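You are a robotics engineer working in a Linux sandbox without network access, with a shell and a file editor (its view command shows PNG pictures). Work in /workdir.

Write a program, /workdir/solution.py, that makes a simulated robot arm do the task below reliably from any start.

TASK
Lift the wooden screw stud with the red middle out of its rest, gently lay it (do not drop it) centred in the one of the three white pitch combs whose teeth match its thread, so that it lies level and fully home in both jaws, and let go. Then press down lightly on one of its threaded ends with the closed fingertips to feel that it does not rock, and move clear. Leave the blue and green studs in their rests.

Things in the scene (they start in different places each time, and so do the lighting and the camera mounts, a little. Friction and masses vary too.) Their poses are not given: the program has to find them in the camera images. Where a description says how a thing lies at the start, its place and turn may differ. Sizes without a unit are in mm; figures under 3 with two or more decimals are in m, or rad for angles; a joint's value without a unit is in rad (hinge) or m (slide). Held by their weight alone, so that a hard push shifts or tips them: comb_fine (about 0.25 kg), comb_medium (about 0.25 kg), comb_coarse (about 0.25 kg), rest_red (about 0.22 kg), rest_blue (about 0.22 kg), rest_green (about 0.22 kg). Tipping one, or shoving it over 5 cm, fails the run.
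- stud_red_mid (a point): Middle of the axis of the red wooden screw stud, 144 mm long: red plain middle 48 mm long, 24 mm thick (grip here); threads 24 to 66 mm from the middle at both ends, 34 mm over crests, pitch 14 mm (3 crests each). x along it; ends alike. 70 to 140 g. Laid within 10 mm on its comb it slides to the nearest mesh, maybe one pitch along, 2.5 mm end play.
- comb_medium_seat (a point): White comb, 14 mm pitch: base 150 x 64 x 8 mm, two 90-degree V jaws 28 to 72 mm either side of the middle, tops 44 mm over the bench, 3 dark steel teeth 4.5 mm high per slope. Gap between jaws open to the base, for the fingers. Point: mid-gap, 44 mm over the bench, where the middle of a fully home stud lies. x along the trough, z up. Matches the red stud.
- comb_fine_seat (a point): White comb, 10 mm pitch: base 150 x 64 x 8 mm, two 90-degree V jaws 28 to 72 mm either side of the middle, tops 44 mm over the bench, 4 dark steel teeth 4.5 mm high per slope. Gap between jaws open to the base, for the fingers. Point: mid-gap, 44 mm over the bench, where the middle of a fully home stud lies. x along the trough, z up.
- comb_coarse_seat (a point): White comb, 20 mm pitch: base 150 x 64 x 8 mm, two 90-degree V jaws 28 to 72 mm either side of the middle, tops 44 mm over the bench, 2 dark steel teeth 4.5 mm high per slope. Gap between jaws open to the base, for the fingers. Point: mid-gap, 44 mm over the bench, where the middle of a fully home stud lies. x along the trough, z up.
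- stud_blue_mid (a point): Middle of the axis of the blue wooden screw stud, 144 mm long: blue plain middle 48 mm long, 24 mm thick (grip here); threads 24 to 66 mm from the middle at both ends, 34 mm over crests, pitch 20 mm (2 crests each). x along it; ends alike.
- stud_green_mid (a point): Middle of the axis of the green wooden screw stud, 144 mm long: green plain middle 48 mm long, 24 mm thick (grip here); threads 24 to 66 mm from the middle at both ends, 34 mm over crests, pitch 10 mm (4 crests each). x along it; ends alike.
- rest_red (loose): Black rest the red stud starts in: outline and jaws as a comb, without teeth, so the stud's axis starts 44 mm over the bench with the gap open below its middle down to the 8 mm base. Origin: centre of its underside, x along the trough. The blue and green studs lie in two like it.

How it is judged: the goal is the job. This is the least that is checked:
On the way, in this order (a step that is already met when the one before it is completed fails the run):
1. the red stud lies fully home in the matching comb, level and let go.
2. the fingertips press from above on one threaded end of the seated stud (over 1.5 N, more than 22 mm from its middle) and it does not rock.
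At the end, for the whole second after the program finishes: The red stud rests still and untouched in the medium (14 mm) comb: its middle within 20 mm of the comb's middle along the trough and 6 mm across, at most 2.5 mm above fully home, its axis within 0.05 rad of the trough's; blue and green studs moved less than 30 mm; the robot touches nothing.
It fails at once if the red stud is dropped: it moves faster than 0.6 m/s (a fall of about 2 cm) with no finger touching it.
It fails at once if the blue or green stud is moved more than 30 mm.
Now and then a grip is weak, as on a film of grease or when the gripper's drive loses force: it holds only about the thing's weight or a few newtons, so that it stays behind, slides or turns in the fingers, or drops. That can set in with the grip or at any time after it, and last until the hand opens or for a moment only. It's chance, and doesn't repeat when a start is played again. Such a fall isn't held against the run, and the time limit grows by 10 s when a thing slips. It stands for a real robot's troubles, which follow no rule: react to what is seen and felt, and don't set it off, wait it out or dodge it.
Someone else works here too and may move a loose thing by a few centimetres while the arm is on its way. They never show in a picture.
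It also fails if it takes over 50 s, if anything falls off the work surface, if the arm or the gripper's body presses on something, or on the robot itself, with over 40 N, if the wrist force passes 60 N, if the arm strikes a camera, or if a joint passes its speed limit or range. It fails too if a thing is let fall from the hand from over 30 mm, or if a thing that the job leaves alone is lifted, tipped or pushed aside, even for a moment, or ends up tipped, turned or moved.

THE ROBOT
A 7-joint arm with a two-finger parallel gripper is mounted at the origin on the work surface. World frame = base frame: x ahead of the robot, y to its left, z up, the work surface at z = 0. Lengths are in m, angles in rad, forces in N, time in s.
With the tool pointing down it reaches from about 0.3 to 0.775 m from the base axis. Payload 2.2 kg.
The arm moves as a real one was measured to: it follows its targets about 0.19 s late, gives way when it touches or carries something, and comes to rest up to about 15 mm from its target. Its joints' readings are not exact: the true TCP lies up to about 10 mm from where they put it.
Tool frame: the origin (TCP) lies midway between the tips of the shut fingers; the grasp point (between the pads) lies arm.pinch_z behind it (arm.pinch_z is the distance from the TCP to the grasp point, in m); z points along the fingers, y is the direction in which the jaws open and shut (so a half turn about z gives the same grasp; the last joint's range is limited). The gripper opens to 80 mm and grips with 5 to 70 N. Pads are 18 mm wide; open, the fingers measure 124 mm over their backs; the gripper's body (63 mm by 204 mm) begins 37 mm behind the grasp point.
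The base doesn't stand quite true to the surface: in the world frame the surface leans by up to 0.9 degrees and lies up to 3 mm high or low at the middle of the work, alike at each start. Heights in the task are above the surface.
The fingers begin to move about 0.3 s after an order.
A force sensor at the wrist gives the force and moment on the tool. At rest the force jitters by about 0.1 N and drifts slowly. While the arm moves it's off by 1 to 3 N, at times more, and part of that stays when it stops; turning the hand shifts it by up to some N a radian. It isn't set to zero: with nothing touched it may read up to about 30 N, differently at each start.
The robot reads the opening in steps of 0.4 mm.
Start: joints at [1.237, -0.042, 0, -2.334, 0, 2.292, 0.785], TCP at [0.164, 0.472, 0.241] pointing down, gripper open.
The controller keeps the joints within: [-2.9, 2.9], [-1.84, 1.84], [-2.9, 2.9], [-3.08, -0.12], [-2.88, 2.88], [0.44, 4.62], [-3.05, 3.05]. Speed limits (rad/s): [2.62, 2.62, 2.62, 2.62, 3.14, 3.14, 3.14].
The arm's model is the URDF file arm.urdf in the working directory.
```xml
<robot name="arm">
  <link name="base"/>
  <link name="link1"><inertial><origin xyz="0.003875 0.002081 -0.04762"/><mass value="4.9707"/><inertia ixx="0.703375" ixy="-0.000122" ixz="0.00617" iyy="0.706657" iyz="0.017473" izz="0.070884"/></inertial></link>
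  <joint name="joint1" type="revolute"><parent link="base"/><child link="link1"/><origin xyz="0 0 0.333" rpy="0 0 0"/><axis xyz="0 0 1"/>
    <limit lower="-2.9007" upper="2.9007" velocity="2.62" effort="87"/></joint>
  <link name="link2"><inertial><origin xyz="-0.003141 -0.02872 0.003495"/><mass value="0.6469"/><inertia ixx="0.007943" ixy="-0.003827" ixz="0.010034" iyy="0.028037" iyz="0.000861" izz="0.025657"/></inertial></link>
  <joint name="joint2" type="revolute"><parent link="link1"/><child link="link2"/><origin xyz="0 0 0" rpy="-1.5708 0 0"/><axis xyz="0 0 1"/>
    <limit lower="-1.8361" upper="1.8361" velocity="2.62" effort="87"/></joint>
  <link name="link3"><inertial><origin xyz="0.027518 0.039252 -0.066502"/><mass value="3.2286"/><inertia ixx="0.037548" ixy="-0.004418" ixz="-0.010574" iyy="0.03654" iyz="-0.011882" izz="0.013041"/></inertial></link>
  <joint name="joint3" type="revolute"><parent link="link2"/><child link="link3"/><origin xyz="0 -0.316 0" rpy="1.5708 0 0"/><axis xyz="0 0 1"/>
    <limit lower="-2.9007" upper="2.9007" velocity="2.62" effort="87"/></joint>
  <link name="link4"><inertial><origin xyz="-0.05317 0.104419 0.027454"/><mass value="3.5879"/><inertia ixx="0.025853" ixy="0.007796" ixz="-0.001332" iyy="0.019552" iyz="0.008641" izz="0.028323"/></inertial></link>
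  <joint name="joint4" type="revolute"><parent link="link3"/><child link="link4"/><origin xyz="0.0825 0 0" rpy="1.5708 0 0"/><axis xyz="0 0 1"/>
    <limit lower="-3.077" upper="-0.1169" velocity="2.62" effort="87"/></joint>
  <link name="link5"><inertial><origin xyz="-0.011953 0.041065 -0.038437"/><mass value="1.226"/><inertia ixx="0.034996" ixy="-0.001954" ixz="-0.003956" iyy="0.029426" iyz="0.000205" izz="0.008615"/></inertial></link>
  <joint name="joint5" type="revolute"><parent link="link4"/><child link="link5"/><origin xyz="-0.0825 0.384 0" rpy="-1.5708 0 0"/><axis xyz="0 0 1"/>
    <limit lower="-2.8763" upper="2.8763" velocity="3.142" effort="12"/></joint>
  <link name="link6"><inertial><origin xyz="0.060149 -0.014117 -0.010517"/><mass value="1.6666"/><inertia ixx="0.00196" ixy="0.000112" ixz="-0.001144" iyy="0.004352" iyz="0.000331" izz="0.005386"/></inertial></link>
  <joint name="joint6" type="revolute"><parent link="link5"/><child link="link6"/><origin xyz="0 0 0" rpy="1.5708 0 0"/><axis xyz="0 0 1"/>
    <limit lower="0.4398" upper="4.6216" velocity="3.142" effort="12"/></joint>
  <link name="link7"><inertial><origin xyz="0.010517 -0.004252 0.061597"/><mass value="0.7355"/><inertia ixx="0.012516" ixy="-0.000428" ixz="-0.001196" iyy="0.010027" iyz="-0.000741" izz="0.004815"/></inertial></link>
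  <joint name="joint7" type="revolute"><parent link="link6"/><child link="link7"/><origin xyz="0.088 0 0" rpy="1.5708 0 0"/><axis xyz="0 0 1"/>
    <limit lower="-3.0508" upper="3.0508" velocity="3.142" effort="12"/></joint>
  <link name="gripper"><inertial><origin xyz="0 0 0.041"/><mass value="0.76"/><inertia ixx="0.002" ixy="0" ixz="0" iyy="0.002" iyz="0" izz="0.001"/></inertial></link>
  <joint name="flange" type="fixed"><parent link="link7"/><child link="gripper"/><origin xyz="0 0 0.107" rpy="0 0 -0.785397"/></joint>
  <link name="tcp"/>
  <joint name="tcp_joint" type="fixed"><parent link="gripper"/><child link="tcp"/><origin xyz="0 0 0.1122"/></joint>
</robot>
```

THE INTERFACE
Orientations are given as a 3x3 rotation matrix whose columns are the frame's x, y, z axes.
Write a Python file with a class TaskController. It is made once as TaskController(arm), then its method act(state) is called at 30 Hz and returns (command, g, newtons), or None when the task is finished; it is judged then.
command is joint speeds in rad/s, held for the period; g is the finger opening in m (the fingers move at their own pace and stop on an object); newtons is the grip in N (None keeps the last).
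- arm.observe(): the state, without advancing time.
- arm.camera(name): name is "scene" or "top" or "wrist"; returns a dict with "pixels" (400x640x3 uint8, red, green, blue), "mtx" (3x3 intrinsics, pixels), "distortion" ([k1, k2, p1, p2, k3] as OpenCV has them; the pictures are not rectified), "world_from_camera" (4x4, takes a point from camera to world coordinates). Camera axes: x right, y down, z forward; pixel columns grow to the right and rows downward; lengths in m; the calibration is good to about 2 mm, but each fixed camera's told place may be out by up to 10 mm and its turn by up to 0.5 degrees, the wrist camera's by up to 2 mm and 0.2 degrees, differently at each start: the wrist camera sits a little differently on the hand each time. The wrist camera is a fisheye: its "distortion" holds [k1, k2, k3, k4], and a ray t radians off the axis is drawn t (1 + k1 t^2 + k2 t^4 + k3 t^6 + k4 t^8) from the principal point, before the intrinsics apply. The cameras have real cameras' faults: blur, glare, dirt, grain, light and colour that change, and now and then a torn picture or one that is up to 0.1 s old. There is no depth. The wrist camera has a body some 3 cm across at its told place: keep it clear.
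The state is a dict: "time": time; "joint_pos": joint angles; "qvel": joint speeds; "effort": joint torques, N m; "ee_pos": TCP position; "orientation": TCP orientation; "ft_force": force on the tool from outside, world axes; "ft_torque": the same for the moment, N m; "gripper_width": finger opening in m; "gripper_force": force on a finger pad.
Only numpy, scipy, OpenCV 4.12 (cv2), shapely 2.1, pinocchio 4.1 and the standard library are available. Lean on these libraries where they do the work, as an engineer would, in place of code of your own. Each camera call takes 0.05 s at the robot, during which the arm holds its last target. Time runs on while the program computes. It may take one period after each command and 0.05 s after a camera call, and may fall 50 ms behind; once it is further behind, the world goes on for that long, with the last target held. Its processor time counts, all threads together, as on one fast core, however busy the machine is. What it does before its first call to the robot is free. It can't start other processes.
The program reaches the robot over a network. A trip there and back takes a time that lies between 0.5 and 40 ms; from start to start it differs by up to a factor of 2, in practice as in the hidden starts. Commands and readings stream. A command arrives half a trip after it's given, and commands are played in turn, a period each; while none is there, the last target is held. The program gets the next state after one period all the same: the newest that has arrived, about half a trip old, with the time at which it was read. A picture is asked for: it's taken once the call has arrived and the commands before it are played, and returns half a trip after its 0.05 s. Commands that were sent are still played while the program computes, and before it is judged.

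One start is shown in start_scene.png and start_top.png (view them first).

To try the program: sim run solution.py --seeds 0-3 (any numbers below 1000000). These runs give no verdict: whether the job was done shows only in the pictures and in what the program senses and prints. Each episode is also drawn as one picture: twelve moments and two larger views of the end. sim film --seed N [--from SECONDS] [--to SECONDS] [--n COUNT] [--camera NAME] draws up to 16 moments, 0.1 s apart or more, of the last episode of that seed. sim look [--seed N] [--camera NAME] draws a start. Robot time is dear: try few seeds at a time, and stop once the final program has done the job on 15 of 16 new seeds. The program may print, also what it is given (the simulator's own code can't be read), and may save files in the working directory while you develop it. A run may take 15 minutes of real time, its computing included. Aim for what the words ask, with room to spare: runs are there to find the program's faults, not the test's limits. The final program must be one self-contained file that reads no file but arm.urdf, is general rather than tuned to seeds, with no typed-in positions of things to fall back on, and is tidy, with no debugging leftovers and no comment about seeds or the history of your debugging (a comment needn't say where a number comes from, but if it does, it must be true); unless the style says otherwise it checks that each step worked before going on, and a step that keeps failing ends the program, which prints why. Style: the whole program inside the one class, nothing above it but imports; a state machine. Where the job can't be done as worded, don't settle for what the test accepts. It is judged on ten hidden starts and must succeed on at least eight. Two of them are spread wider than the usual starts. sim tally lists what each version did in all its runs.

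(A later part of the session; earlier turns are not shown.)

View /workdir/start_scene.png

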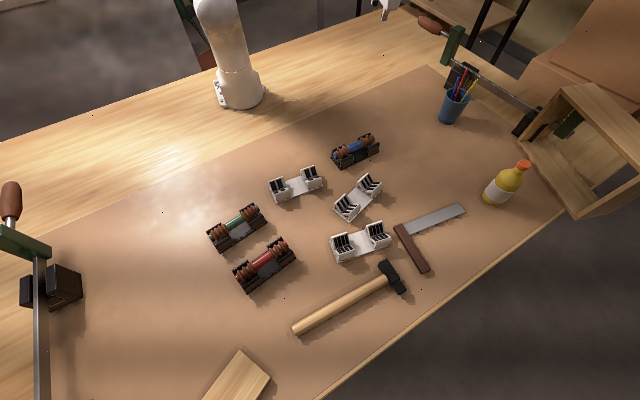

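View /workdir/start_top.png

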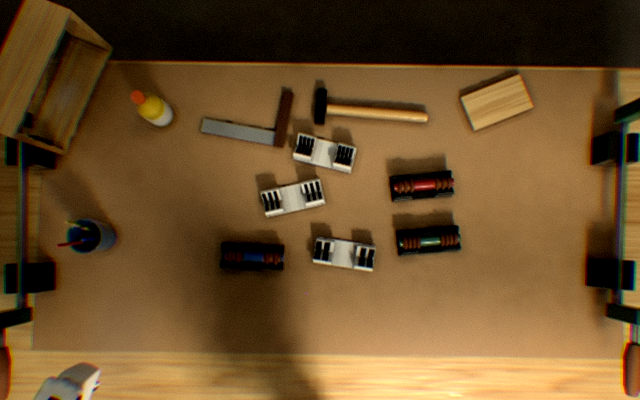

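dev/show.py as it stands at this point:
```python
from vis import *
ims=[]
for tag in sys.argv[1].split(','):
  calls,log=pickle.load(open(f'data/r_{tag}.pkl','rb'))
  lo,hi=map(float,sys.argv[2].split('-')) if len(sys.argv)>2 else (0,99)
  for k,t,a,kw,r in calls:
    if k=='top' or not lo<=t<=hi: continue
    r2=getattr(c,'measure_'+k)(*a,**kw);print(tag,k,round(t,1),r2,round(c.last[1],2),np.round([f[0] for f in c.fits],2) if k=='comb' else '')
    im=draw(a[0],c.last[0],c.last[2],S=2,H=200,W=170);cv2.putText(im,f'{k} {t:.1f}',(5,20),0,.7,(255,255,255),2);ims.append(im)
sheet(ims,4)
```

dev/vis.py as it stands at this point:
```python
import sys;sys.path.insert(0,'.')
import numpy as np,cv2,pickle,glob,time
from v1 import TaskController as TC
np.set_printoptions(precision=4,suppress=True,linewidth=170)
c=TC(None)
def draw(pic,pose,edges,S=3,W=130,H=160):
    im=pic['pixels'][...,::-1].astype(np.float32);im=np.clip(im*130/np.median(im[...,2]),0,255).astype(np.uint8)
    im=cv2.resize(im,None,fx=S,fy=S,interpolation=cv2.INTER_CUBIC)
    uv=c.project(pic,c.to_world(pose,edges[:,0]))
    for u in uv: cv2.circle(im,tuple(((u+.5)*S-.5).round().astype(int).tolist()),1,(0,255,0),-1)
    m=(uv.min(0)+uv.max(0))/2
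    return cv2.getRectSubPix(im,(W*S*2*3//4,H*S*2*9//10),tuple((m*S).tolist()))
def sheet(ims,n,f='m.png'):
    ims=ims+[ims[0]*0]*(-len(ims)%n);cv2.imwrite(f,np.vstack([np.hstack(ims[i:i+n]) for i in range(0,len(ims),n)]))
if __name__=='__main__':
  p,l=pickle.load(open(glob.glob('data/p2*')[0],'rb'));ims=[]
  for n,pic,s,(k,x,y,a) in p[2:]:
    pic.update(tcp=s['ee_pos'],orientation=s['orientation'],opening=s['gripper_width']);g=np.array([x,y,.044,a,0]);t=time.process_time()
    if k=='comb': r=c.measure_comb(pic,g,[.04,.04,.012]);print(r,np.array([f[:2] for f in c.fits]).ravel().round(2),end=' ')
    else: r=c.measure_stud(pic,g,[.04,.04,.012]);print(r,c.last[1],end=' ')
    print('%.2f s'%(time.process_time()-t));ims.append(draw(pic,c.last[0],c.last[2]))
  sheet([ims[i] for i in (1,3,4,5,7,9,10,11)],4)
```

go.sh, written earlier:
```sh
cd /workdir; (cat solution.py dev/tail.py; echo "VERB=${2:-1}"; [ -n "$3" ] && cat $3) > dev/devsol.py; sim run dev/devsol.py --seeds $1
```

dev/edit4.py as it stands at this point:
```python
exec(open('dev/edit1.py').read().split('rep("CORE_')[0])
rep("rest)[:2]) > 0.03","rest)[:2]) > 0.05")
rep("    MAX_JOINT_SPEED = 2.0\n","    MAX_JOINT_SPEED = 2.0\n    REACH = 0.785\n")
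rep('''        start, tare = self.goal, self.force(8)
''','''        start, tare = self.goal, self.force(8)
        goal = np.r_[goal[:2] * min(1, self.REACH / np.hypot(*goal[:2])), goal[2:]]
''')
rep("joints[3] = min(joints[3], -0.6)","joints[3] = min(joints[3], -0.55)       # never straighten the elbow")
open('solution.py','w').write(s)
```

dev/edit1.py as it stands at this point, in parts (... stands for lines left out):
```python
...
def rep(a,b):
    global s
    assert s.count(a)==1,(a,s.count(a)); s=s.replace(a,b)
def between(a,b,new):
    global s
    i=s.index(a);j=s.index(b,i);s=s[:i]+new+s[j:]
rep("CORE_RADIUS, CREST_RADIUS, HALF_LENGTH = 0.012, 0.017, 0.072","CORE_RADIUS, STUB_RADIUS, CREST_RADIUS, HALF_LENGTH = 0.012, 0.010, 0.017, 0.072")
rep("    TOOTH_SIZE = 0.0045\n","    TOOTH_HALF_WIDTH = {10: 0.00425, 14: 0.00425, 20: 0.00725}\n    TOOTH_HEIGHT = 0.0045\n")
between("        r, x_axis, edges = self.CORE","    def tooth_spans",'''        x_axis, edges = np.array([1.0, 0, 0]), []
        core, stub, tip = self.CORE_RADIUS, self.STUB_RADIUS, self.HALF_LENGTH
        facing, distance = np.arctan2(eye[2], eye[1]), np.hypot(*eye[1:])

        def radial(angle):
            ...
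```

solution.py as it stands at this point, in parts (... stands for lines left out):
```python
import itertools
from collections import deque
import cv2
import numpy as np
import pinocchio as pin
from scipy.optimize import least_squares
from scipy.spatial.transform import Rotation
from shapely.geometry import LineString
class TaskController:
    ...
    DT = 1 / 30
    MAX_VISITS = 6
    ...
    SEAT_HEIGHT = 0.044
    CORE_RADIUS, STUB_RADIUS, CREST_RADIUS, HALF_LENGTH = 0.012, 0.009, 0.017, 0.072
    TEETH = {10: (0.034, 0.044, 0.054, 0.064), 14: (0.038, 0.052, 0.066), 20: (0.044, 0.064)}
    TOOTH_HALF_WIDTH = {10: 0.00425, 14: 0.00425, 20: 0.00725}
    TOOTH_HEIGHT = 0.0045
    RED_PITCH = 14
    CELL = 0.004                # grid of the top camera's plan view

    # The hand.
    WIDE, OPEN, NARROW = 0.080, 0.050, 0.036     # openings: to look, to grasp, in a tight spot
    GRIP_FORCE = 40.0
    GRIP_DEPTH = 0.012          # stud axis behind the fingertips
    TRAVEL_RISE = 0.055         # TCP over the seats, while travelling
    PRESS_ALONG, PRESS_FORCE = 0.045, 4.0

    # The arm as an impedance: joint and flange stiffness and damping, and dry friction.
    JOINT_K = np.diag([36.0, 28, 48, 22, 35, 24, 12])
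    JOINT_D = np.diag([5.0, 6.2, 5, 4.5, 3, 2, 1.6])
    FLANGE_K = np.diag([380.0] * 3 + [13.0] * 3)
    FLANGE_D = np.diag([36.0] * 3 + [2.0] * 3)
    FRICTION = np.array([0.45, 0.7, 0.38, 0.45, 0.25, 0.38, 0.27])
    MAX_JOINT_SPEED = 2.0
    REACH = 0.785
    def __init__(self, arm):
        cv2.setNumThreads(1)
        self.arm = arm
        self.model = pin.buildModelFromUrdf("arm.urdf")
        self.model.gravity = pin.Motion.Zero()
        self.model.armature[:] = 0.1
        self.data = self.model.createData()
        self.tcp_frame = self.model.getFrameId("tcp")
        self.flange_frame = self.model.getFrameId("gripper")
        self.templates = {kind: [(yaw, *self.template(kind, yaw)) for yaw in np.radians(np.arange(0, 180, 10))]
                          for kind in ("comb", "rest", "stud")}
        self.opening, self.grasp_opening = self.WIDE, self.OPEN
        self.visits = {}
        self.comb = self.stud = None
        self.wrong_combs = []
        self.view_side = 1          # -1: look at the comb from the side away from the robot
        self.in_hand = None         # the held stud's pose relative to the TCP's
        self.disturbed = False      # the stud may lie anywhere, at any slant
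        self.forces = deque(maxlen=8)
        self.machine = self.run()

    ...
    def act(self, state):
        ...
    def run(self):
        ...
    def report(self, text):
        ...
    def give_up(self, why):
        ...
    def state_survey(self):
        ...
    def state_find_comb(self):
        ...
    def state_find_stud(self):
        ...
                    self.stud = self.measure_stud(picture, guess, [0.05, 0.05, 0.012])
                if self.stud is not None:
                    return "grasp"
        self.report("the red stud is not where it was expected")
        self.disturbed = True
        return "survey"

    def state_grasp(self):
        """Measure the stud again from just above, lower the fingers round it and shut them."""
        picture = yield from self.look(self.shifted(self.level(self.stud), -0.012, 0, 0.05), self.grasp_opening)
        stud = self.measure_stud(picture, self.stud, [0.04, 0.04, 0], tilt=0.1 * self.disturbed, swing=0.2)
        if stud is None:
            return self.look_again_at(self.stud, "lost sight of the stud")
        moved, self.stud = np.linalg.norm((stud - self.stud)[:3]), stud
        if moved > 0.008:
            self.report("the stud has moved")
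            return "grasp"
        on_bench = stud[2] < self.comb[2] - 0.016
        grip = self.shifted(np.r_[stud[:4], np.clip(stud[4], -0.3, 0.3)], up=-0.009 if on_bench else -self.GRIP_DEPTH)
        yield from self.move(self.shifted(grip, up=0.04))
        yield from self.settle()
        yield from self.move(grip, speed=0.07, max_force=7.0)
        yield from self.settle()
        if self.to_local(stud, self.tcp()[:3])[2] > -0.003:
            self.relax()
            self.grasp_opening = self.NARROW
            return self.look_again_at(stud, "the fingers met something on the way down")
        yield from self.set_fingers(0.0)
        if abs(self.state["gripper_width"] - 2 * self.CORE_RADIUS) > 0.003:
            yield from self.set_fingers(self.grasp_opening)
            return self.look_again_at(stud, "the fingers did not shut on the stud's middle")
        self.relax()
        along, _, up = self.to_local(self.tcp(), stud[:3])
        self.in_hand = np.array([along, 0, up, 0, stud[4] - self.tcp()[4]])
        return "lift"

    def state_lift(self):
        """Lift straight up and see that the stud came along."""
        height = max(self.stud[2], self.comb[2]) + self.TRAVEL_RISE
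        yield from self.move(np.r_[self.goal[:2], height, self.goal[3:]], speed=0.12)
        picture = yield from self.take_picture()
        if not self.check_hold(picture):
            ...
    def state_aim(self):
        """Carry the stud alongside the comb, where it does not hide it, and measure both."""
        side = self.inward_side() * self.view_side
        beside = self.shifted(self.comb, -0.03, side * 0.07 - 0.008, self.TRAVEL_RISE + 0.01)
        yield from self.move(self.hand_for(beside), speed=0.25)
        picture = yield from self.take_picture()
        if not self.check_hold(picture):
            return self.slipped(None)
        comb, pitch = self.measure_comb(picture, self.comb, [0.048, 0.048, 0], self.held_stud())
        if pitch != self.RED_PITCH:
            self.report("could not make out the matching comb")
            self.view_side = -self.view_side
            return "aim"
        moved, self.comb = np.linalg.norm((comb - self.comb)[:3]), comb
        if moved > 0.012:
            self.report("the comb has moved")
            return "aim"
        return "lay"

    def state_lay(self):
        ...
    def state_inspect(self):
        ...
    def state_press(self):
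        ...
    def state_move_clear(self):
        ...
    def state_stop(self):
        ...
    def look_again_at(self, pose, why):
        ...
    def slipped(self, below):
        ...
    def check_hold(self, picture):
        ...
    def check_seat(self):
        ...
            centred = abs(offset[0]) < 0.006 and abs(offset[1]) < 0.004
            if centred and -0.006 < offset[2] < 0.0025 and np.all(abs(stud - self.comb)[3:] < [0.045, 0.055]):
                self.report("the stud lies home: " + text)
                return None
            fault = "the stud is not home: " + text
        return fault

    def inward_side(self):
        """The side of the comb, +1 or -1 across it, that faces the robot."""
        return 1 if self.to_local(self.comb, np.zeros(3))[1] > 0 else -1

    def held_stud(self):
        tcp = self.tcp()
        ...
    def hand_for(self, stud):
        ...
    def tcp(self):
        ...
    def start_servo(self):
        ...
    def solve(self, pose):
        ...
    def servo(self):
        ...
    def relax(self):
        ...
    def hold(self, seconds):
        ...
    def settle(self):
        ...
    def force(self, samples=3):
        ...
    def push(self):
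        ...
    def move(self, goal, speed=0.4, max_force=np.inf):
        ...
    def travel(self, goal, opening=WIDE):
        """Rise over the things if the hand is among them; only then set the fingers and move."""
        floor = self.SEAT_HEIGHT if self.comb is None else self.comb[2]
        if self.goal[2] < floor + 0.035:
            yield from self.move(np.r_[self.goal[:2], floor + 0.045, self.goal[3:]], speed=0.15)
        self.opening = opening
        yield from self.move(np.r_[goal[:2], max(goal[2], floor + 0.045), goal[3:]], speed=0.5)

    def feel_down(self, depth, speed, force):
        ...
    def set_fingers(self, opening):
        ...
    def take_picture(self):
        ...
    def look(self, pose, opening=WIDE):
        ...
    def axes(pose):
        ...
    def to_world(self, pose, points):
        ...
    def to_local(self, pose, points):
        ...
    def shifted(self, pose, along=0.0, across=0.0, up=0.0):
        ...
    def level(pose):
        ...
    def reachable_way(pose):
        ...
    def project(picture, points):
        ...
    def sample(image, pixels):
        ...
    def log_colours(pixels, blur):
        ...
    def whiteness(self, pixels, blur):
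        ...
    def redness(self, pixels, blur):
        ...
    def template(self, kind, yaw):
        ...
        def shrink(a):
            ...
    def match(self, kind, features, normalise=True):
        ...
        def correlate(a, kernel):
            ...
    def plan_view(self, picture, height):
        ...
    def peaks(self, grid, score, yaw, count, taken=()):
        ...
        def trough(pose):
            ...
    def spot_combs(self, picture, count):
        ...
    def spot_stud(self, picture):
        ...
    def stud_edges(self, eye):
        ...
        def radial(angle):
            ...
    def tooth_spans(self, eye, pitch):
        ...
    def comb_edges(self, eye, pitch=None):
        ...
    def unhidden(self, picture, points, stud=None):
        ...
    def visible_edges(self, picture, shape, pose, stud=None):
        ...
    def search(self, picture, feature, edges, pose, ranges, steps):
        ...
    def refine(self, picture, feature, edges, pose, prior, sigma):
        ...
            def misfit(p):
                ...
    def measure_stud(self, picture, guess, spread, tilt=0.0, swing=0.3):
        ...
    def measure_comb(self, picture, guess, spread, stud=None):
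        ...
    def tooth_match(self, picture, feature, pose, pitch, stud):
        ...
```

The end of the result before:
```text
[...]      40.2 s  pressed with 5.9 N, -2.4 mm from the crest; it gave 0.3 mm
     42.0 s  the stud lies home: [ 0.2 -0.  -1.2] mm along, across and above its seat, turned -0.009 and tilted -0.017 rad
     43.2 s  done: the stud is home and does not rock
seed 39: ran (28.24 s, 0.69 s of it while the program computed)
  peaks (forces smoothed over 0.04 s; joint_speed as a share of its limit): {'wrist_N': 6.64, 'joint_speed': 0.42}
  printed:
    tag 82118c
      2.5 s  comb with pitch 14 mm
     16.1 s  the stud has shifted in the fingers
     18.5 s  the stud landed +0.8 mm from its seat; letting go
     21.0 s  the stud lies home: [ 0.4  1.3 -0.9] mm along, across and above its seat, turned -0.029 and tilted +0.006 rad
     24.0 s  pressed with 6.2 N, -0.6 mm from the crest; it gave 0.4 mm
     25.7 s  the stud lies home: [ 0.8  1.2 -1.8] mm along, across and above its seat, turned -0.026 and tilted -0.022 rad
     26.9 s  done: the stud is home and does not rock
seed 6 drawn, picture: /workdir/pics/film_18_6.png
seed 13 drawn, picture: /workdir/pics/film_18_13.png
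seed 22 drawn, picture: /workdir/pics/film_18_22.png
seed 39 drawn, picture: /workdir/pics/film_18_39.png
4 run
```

```bash
cd /workdir; python3 dev/show.py 514fb6 13-31; cp m.png m2.png; python3 dev/show.py 14cb73 14-24; sim film --seed 22 --from 13 --to 23 --n 12 --camera scene
```

View /workdir/m2.png

View /workdir/m.png

```text
514fb6 stud 14.6 None 0.43 
514fb6 comb 14.6 (array([0.6538, 0.012 , 0.0512, 1.7467, 0.0001]), 14) 0.97 [0.06 0.89 0.32]
514fb6 stud 18.3 [ 0.6044 -0.0397  0.0241  1.7547  0.0791] 0.79 
514fb6 stud 20.0 [ 0.6034 -0.0385  0.0223  1.7407  0.0244] 0.99 
514fb6 stud 23.6 [ 0.6031 -0.039   0.0222  1.7422  0.0323] 0.98 
514fb6 stud 25.1 [ 0.6035 -0.0385  0.0221  1.7394  0.0247] 0.99 
514fb6 stud 28.8 [ 0.6032 -0.039   0.0223  1.7419  0.03  ] 0.98 
514fb6 stud 30.4 [ 0.6035 -0.0385  0.0221  1.7434  0.0244] 0.99 
14cb73 stud 16.9 [ 0.3475  0.1593  0.0197  1.4967 -0.0031] 0.86 
14cb73 stud 18.4 [0.3478 0.1595 0.0191 1.5019 0.0119] 0.87 
14cb73 stud 22.3 [ 0.3476  0.1593  0.0198  1.499  -0.0033] 0.9 
picture: /workdir/pics/part_0_22.png
```

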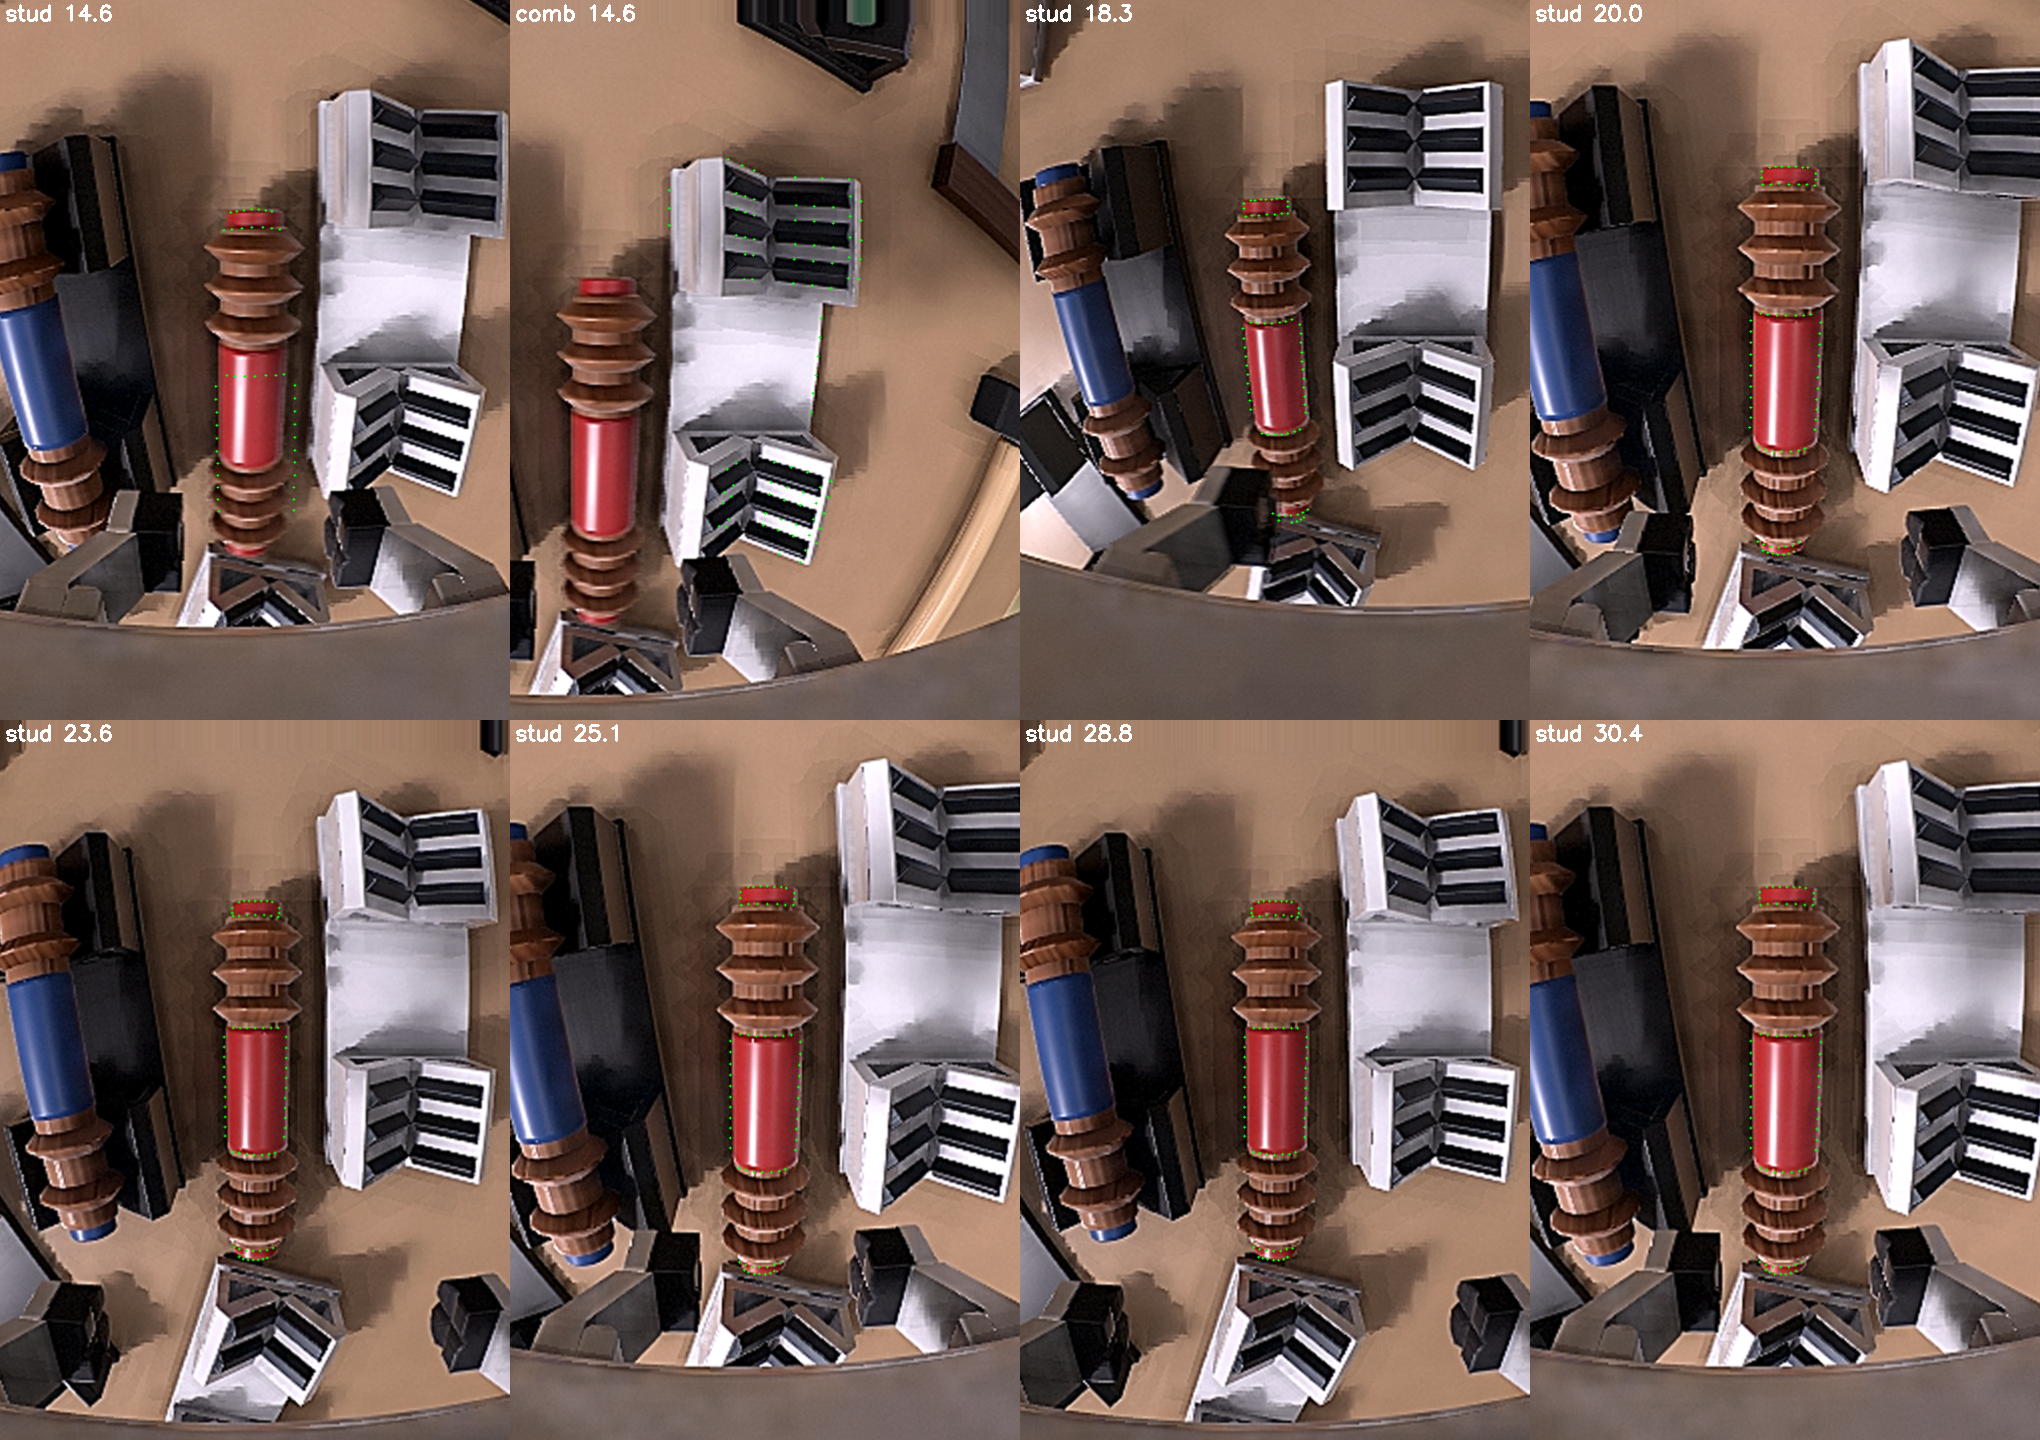

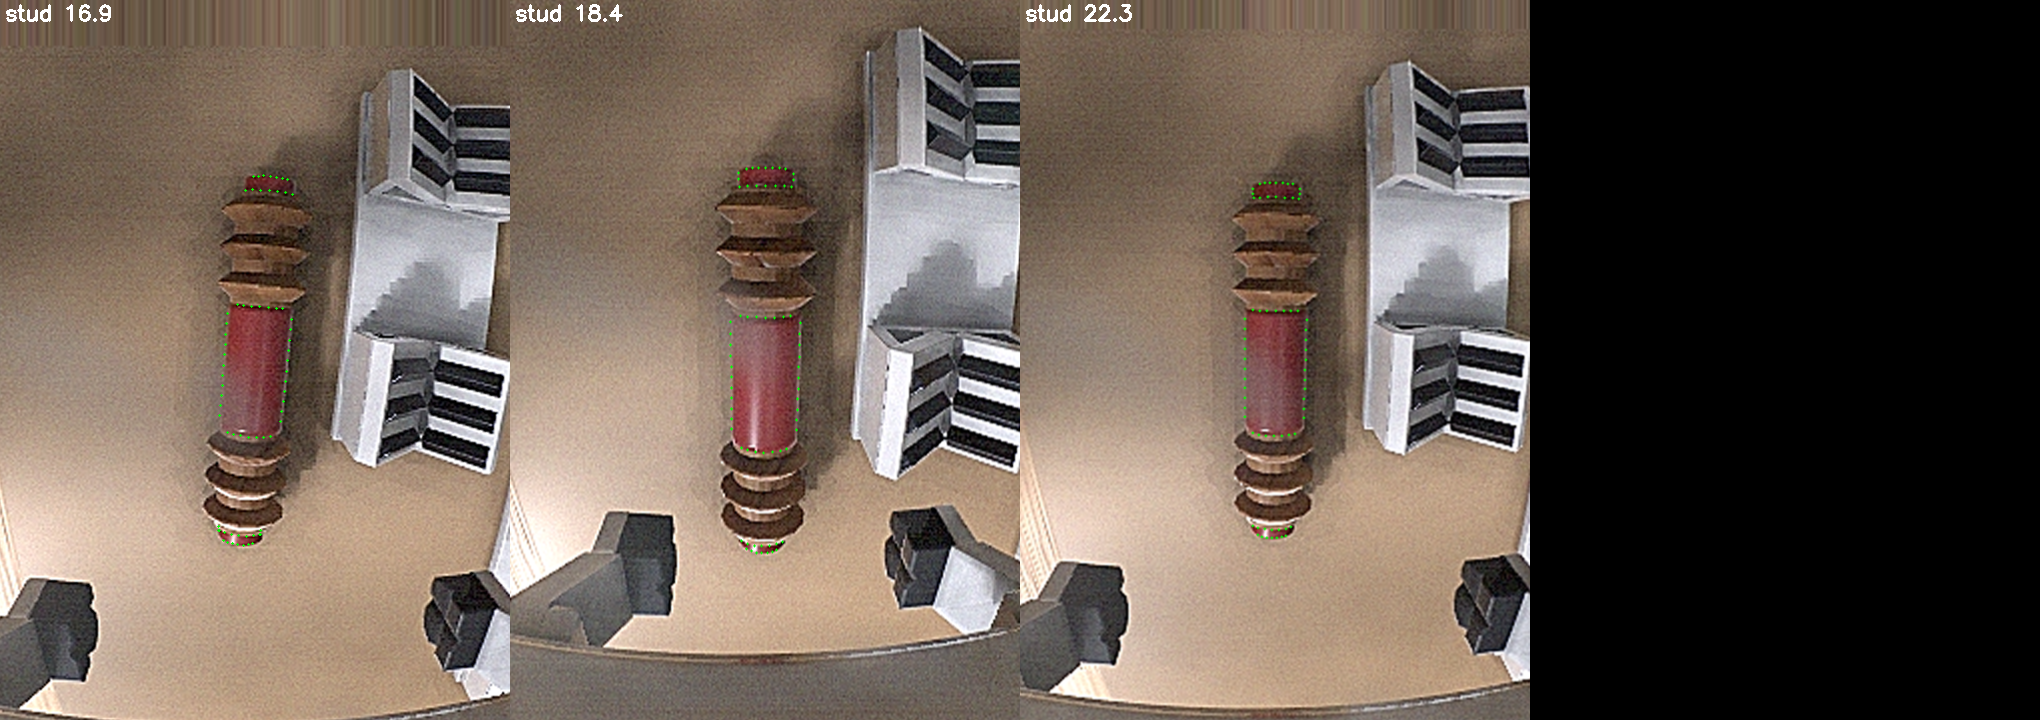

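```bash
cd /workdir; cat > dev/edit6.py <<'E'
exec(open('dev/edit1.py').read().split('rep("CORE_')[0])
rep("        self.opening, self.grasp_opening = self.WIDE, self.OPEN\n","        self.opening = self.WIDE\n        self.blocked = 0            # grasps in a row on which the fingers met something\n")
between("    def state_grasp(self):","        along, _, up =",'''    def state_grasp(self):
        """Measure the stud again from just above, lower the fingers round it and shut them."""
        on_bench = self.stud[2] < self.comb[2] - 0.016
        opening = self.NARROW if on_bench or self.blocked else self.OPEN
        picture = yield from self.look(self.shifted(self.level(self.stud), -0.012, 0, 0.05), opening)
        stud = self.measure_stud(picture, self.stud, [0.04, 0.04, 0], tilt=0.1 * self.disturbed, swing=0.2)
        if stud is None:
            return self.look_again_at(self.stud, "lost sight of the stud")
        moved, self.stud = np.linalg.norm((stud - self.stud)[:3]), stud
        if moved > 0.008:
            self.report("the stud has moved")
            return "grasp"
        grip = np.r_[self.shifted(stud, self.grip_shift(on_bench))[:4], np.clip(stud[4], -0.3, 0.3)]
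        grip = self.shifted(grip, up=-(self.BENCH_GRIP_DEPTH if on_bench else self.GRIP_DEPTH))
        yield from self.move(self.shifted(grip, up=0.06 if on_bench else 0.04))
        yield from self.settle()
        yield from self.move(grip, speed=0.07, max_force=6.0)
        yield from self.settle()
        if self.to_local(stud, self.tcp()[:3])[2] > -0.002:
            self.report("the fingers met something on the way down")
            self.relax()
            self.blocked += 1
            return "grasp"
        yield from self.set_fingers(0.0)
        if abs(self.state["gripper_width"] - 2 * self.CORE_RADIUS) > 0.003:
            yield from self.set_fingers(opening)
            return self.look_again_at(stud, "the fingers did not shut on the stud's middle")
        self.relax()
        self.blocked = 0
''')
rep("    GRIP_DEPTH = 0.012          # stud axis behind the fingertips\n","    GRIP_DEPTH, BENCH_GRIP_DEPTH = 0.012, 0.009  # stud axis behind the fingertips\n    MAX_GRIP_SHIFT = 0.013      # off the stud's middle, with the pads still on the red\n")
rep("self.shifted(self.comb, -0.03, side * 0.07 - 0.008,","self.shifted(self.comb, -0.008, side * 0.074 - 0.008,")
rep('''    def inward_side(self):''','''    def grip_shift(self, on_bench):
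        """Where along the stud to grip: by the comb's gap if it lies beside it, elsewhere if blocked."""
        along, across, _ = self.to_local(self.stud, self.comb[:3])
        limit = self.MAX_GRIP_SHIFT
        first = np.clip(along, -limit, limit) if on_bench and np.hypot(along, across) < 0.09 else 0.0
        others = sorted((-limit, 0.0, limit), key=lambda shift: -abs(shift - first))
        return [first, *others[:2]][self.blocked % 3]

    def inward_side(self):''')
rep('''        if self.goal[2] < floor + 0.035:''','''        if self.goal[2] < floor + 0.035:''')
open('solution.py','w').write(s)
E
python3 dev/edit6.py
cat > dev/inj.py <<'E'
_B2=TaskController
class TaskController(_B2):
    n=0
    def act(s,st):
        r=super().act(st)
        if r is not None and s.visits.get('lift')==1:
            s.n+=1; n0={'514fb6':80,'14cb73':85,'f8a7a1':85}[s.tag]
            if n0<s.n<n0+8: return r[0],0.030,r[2]
        return r
E
bash dev/go.sh 22,6,47 0 dev/inj.py
```

```text
seed 22: ran (42.17 s, 1.25 s of it while the program computed)
  peaks (forces smoothed over 0.04 s; joint_speed as a share of its limit): {'wrist_N': 5.1, 'joint_speed': 0.51}
  printed:
    tag 514fb6
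      2.7 s  comb with pitch 10 mm
      4.8 s  comb with pitch 14 mm
     14.9 s  the stud fell on the way
     27.2 s  the stud has shifted in the fingers
     32.3 s  the stud landed +3.7 mm from its seat; letting go
     34.8 s  the stud lies home: [ 1.2  0.7 -0.6] mm along, across and above its seat, turned +0.015 and tilted +0.015 rad
     38.0 s  pressed with 5.3 N, +0.4 mm from the crest; it gave 0.5 mm
     39.7 s  the stud lies home: [ 1.1  0.7 -1.5] mm along, across and above its seat, turned +0.015 and tilted -0.013 rad
     40.9 s  done: the stud is home and does not rock
seed 6: stopped at 50.00 s: out of time (50.0 s, 5.43 s of it while the program computed)
  peaks (forces smoothed over 0.04 s; joint_speed as a share of its limit): {'wrist_N': 2.25, 'joint_speed': 0.64}
  printed:
    tag 14cb73
      2.6 s  comb with pitch 14 mm
     12.9 s  the stud fell on the way
     22.7 s  the red stud is not where it was expected
     34.2 s  the red stud is not where it was expected
     45.5 s  the red stud is not where it was expected
seed 47: stopped at 50.00 s: out of time (50.0 s, 1.29 s of it while the program computed)
  peaks (forces smoothed over 0.04 s; joint_speed as a share of its limit): {'wrist_N': 9.8, 'joint_speed': 0.6}
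  printed:
    tag f8a7a1
      3.2 s  comb with pitch 20 mm
      5.0 s  comb with pitch 14 mm
     16.0 s  the stud fell on the way
     25.5 s  the fingers met something on the way down
     30.2 s  the fingers met something on the way down
     43.1 s  the stud landed -2.2 mm from its seat; letting go
     45.7 s  the stud lies home: [-0.7  0.1 -2.5] mm along, across and above its seat, turned -0.005 and tilted +0.027 rad
     48.9 s  pressed with 5.6 N, +1.7 mm from the crest; it gave 0.5 mm
seed 6 drawn, picture: /workdir/pics/film_21_6.png
seed 22 drawn, picture: /workdir/pics/film_21_22.png
seed 47 drawn, picture: /workdir/pics/film_21_47.png
3 run
```

View /workdir/pics/film_21_6.png

```bash
cd /workdir; python3 - <<'E'
import sys;sys.path.insert(0,'dev')
from vis import *
calls,log=pickle.load(open('data/r_14cb73.pkl','rb'));ims=[]
for k,t,a,kw,r in calls:
    if k=='top': print(t,np.array(r))
    if t>14: ims.append(a[0]['pixels'][...,::-1])
sheet(ims[:6],3)
E
python3 dev/show.py 514fb6 18-33 >/dev/null; cp m.png m2.png; python3 - <<'E'
import sys;sys.path.insert(0,'dev')
from vis import *
calls,log=pickle.load(open('data/r_14cb73.pkl','rb'))
sheet([a[0]['pixels'][...,::-1] for k,t,a,kw,r in calls if t>14][:6],3)
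E
```

View /workdir/m.png

View /workdir/m2.png

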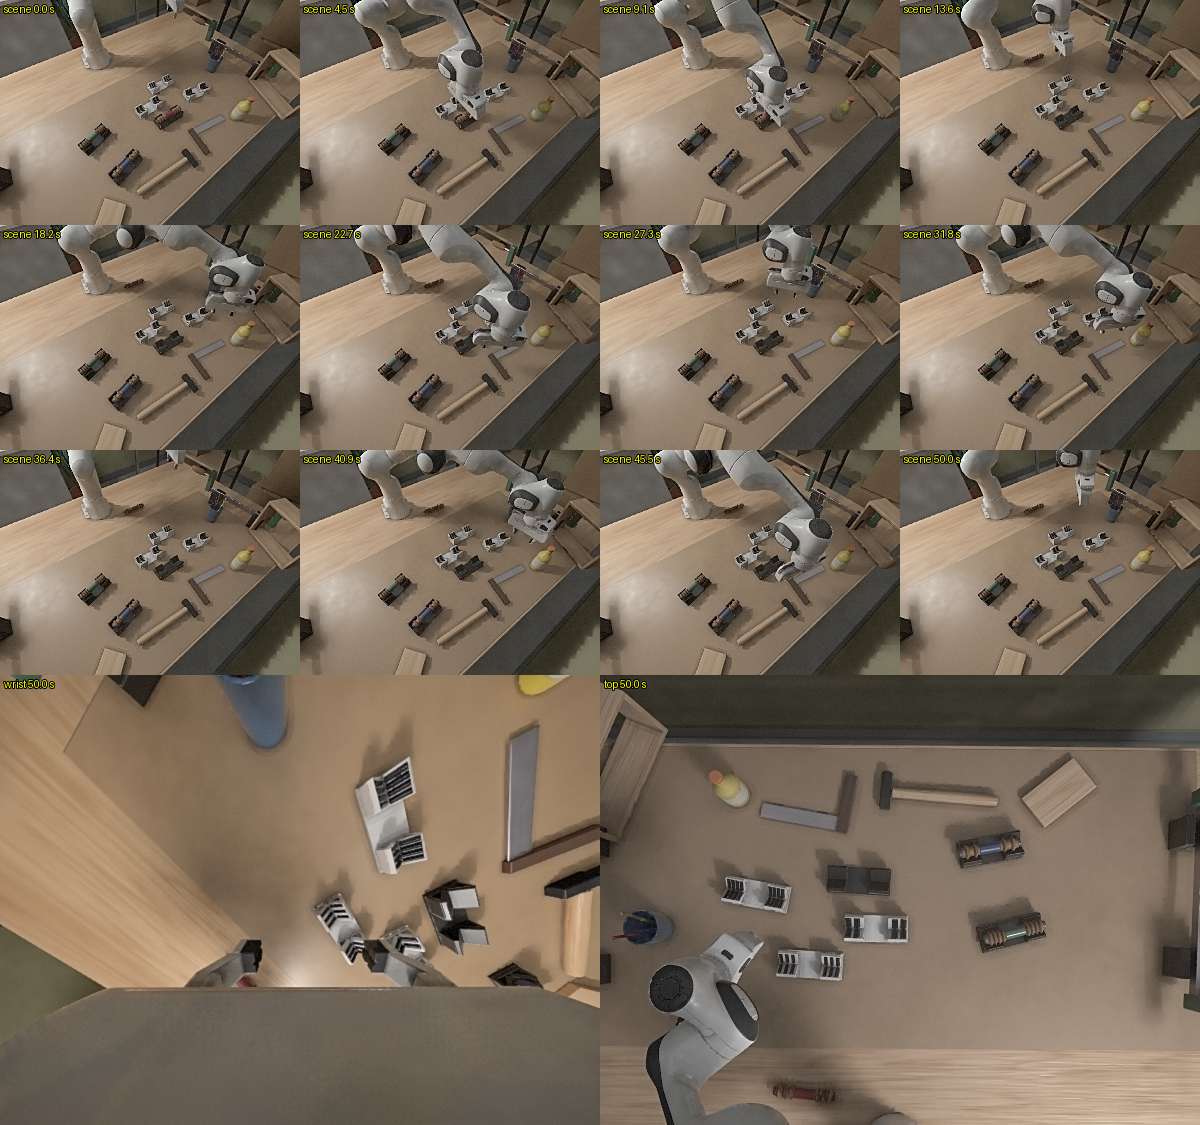

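```text
0.0 [[0.608  0.084  0.044  1.5708 0.    ]
 [0.748  0.124  0.044  2.9671 0.    ]
 [0.816  0.452  0.044  1.9199 0.    ]]
14.5 [[ 0.796   0.444   0.044   2.2689  0.    ]
 [ 0.752   0.132   0.044   2.4435  0.    ]
 [ 0.504  -0.232   0.044   1.2217  0.    ]]
25.6667 [[ 0.768   0.124   0.044   2.9671  0.    ]
 [ 0.792   0.44    0.044   2.4435  0.    ]
 [ 0.532  -0.316   0.044   2.618   0.    ]]
36.4917 [[ 0.816   0.452   0.044   1.7453  0.    ]
 [ 0.752   0.128   0.044   2.9671  0.    ]
 [ 0.504  -0.232   0.044   1.2217  0.    ]]
48.6167 [[ 0.808   0.116   0.044   0.5236  0.    ]
 [ 0.784   0.432   0.044   2.618   0.    ]
 [ 0.684  -0.152   0.044   0.1745  0.    ]]
```

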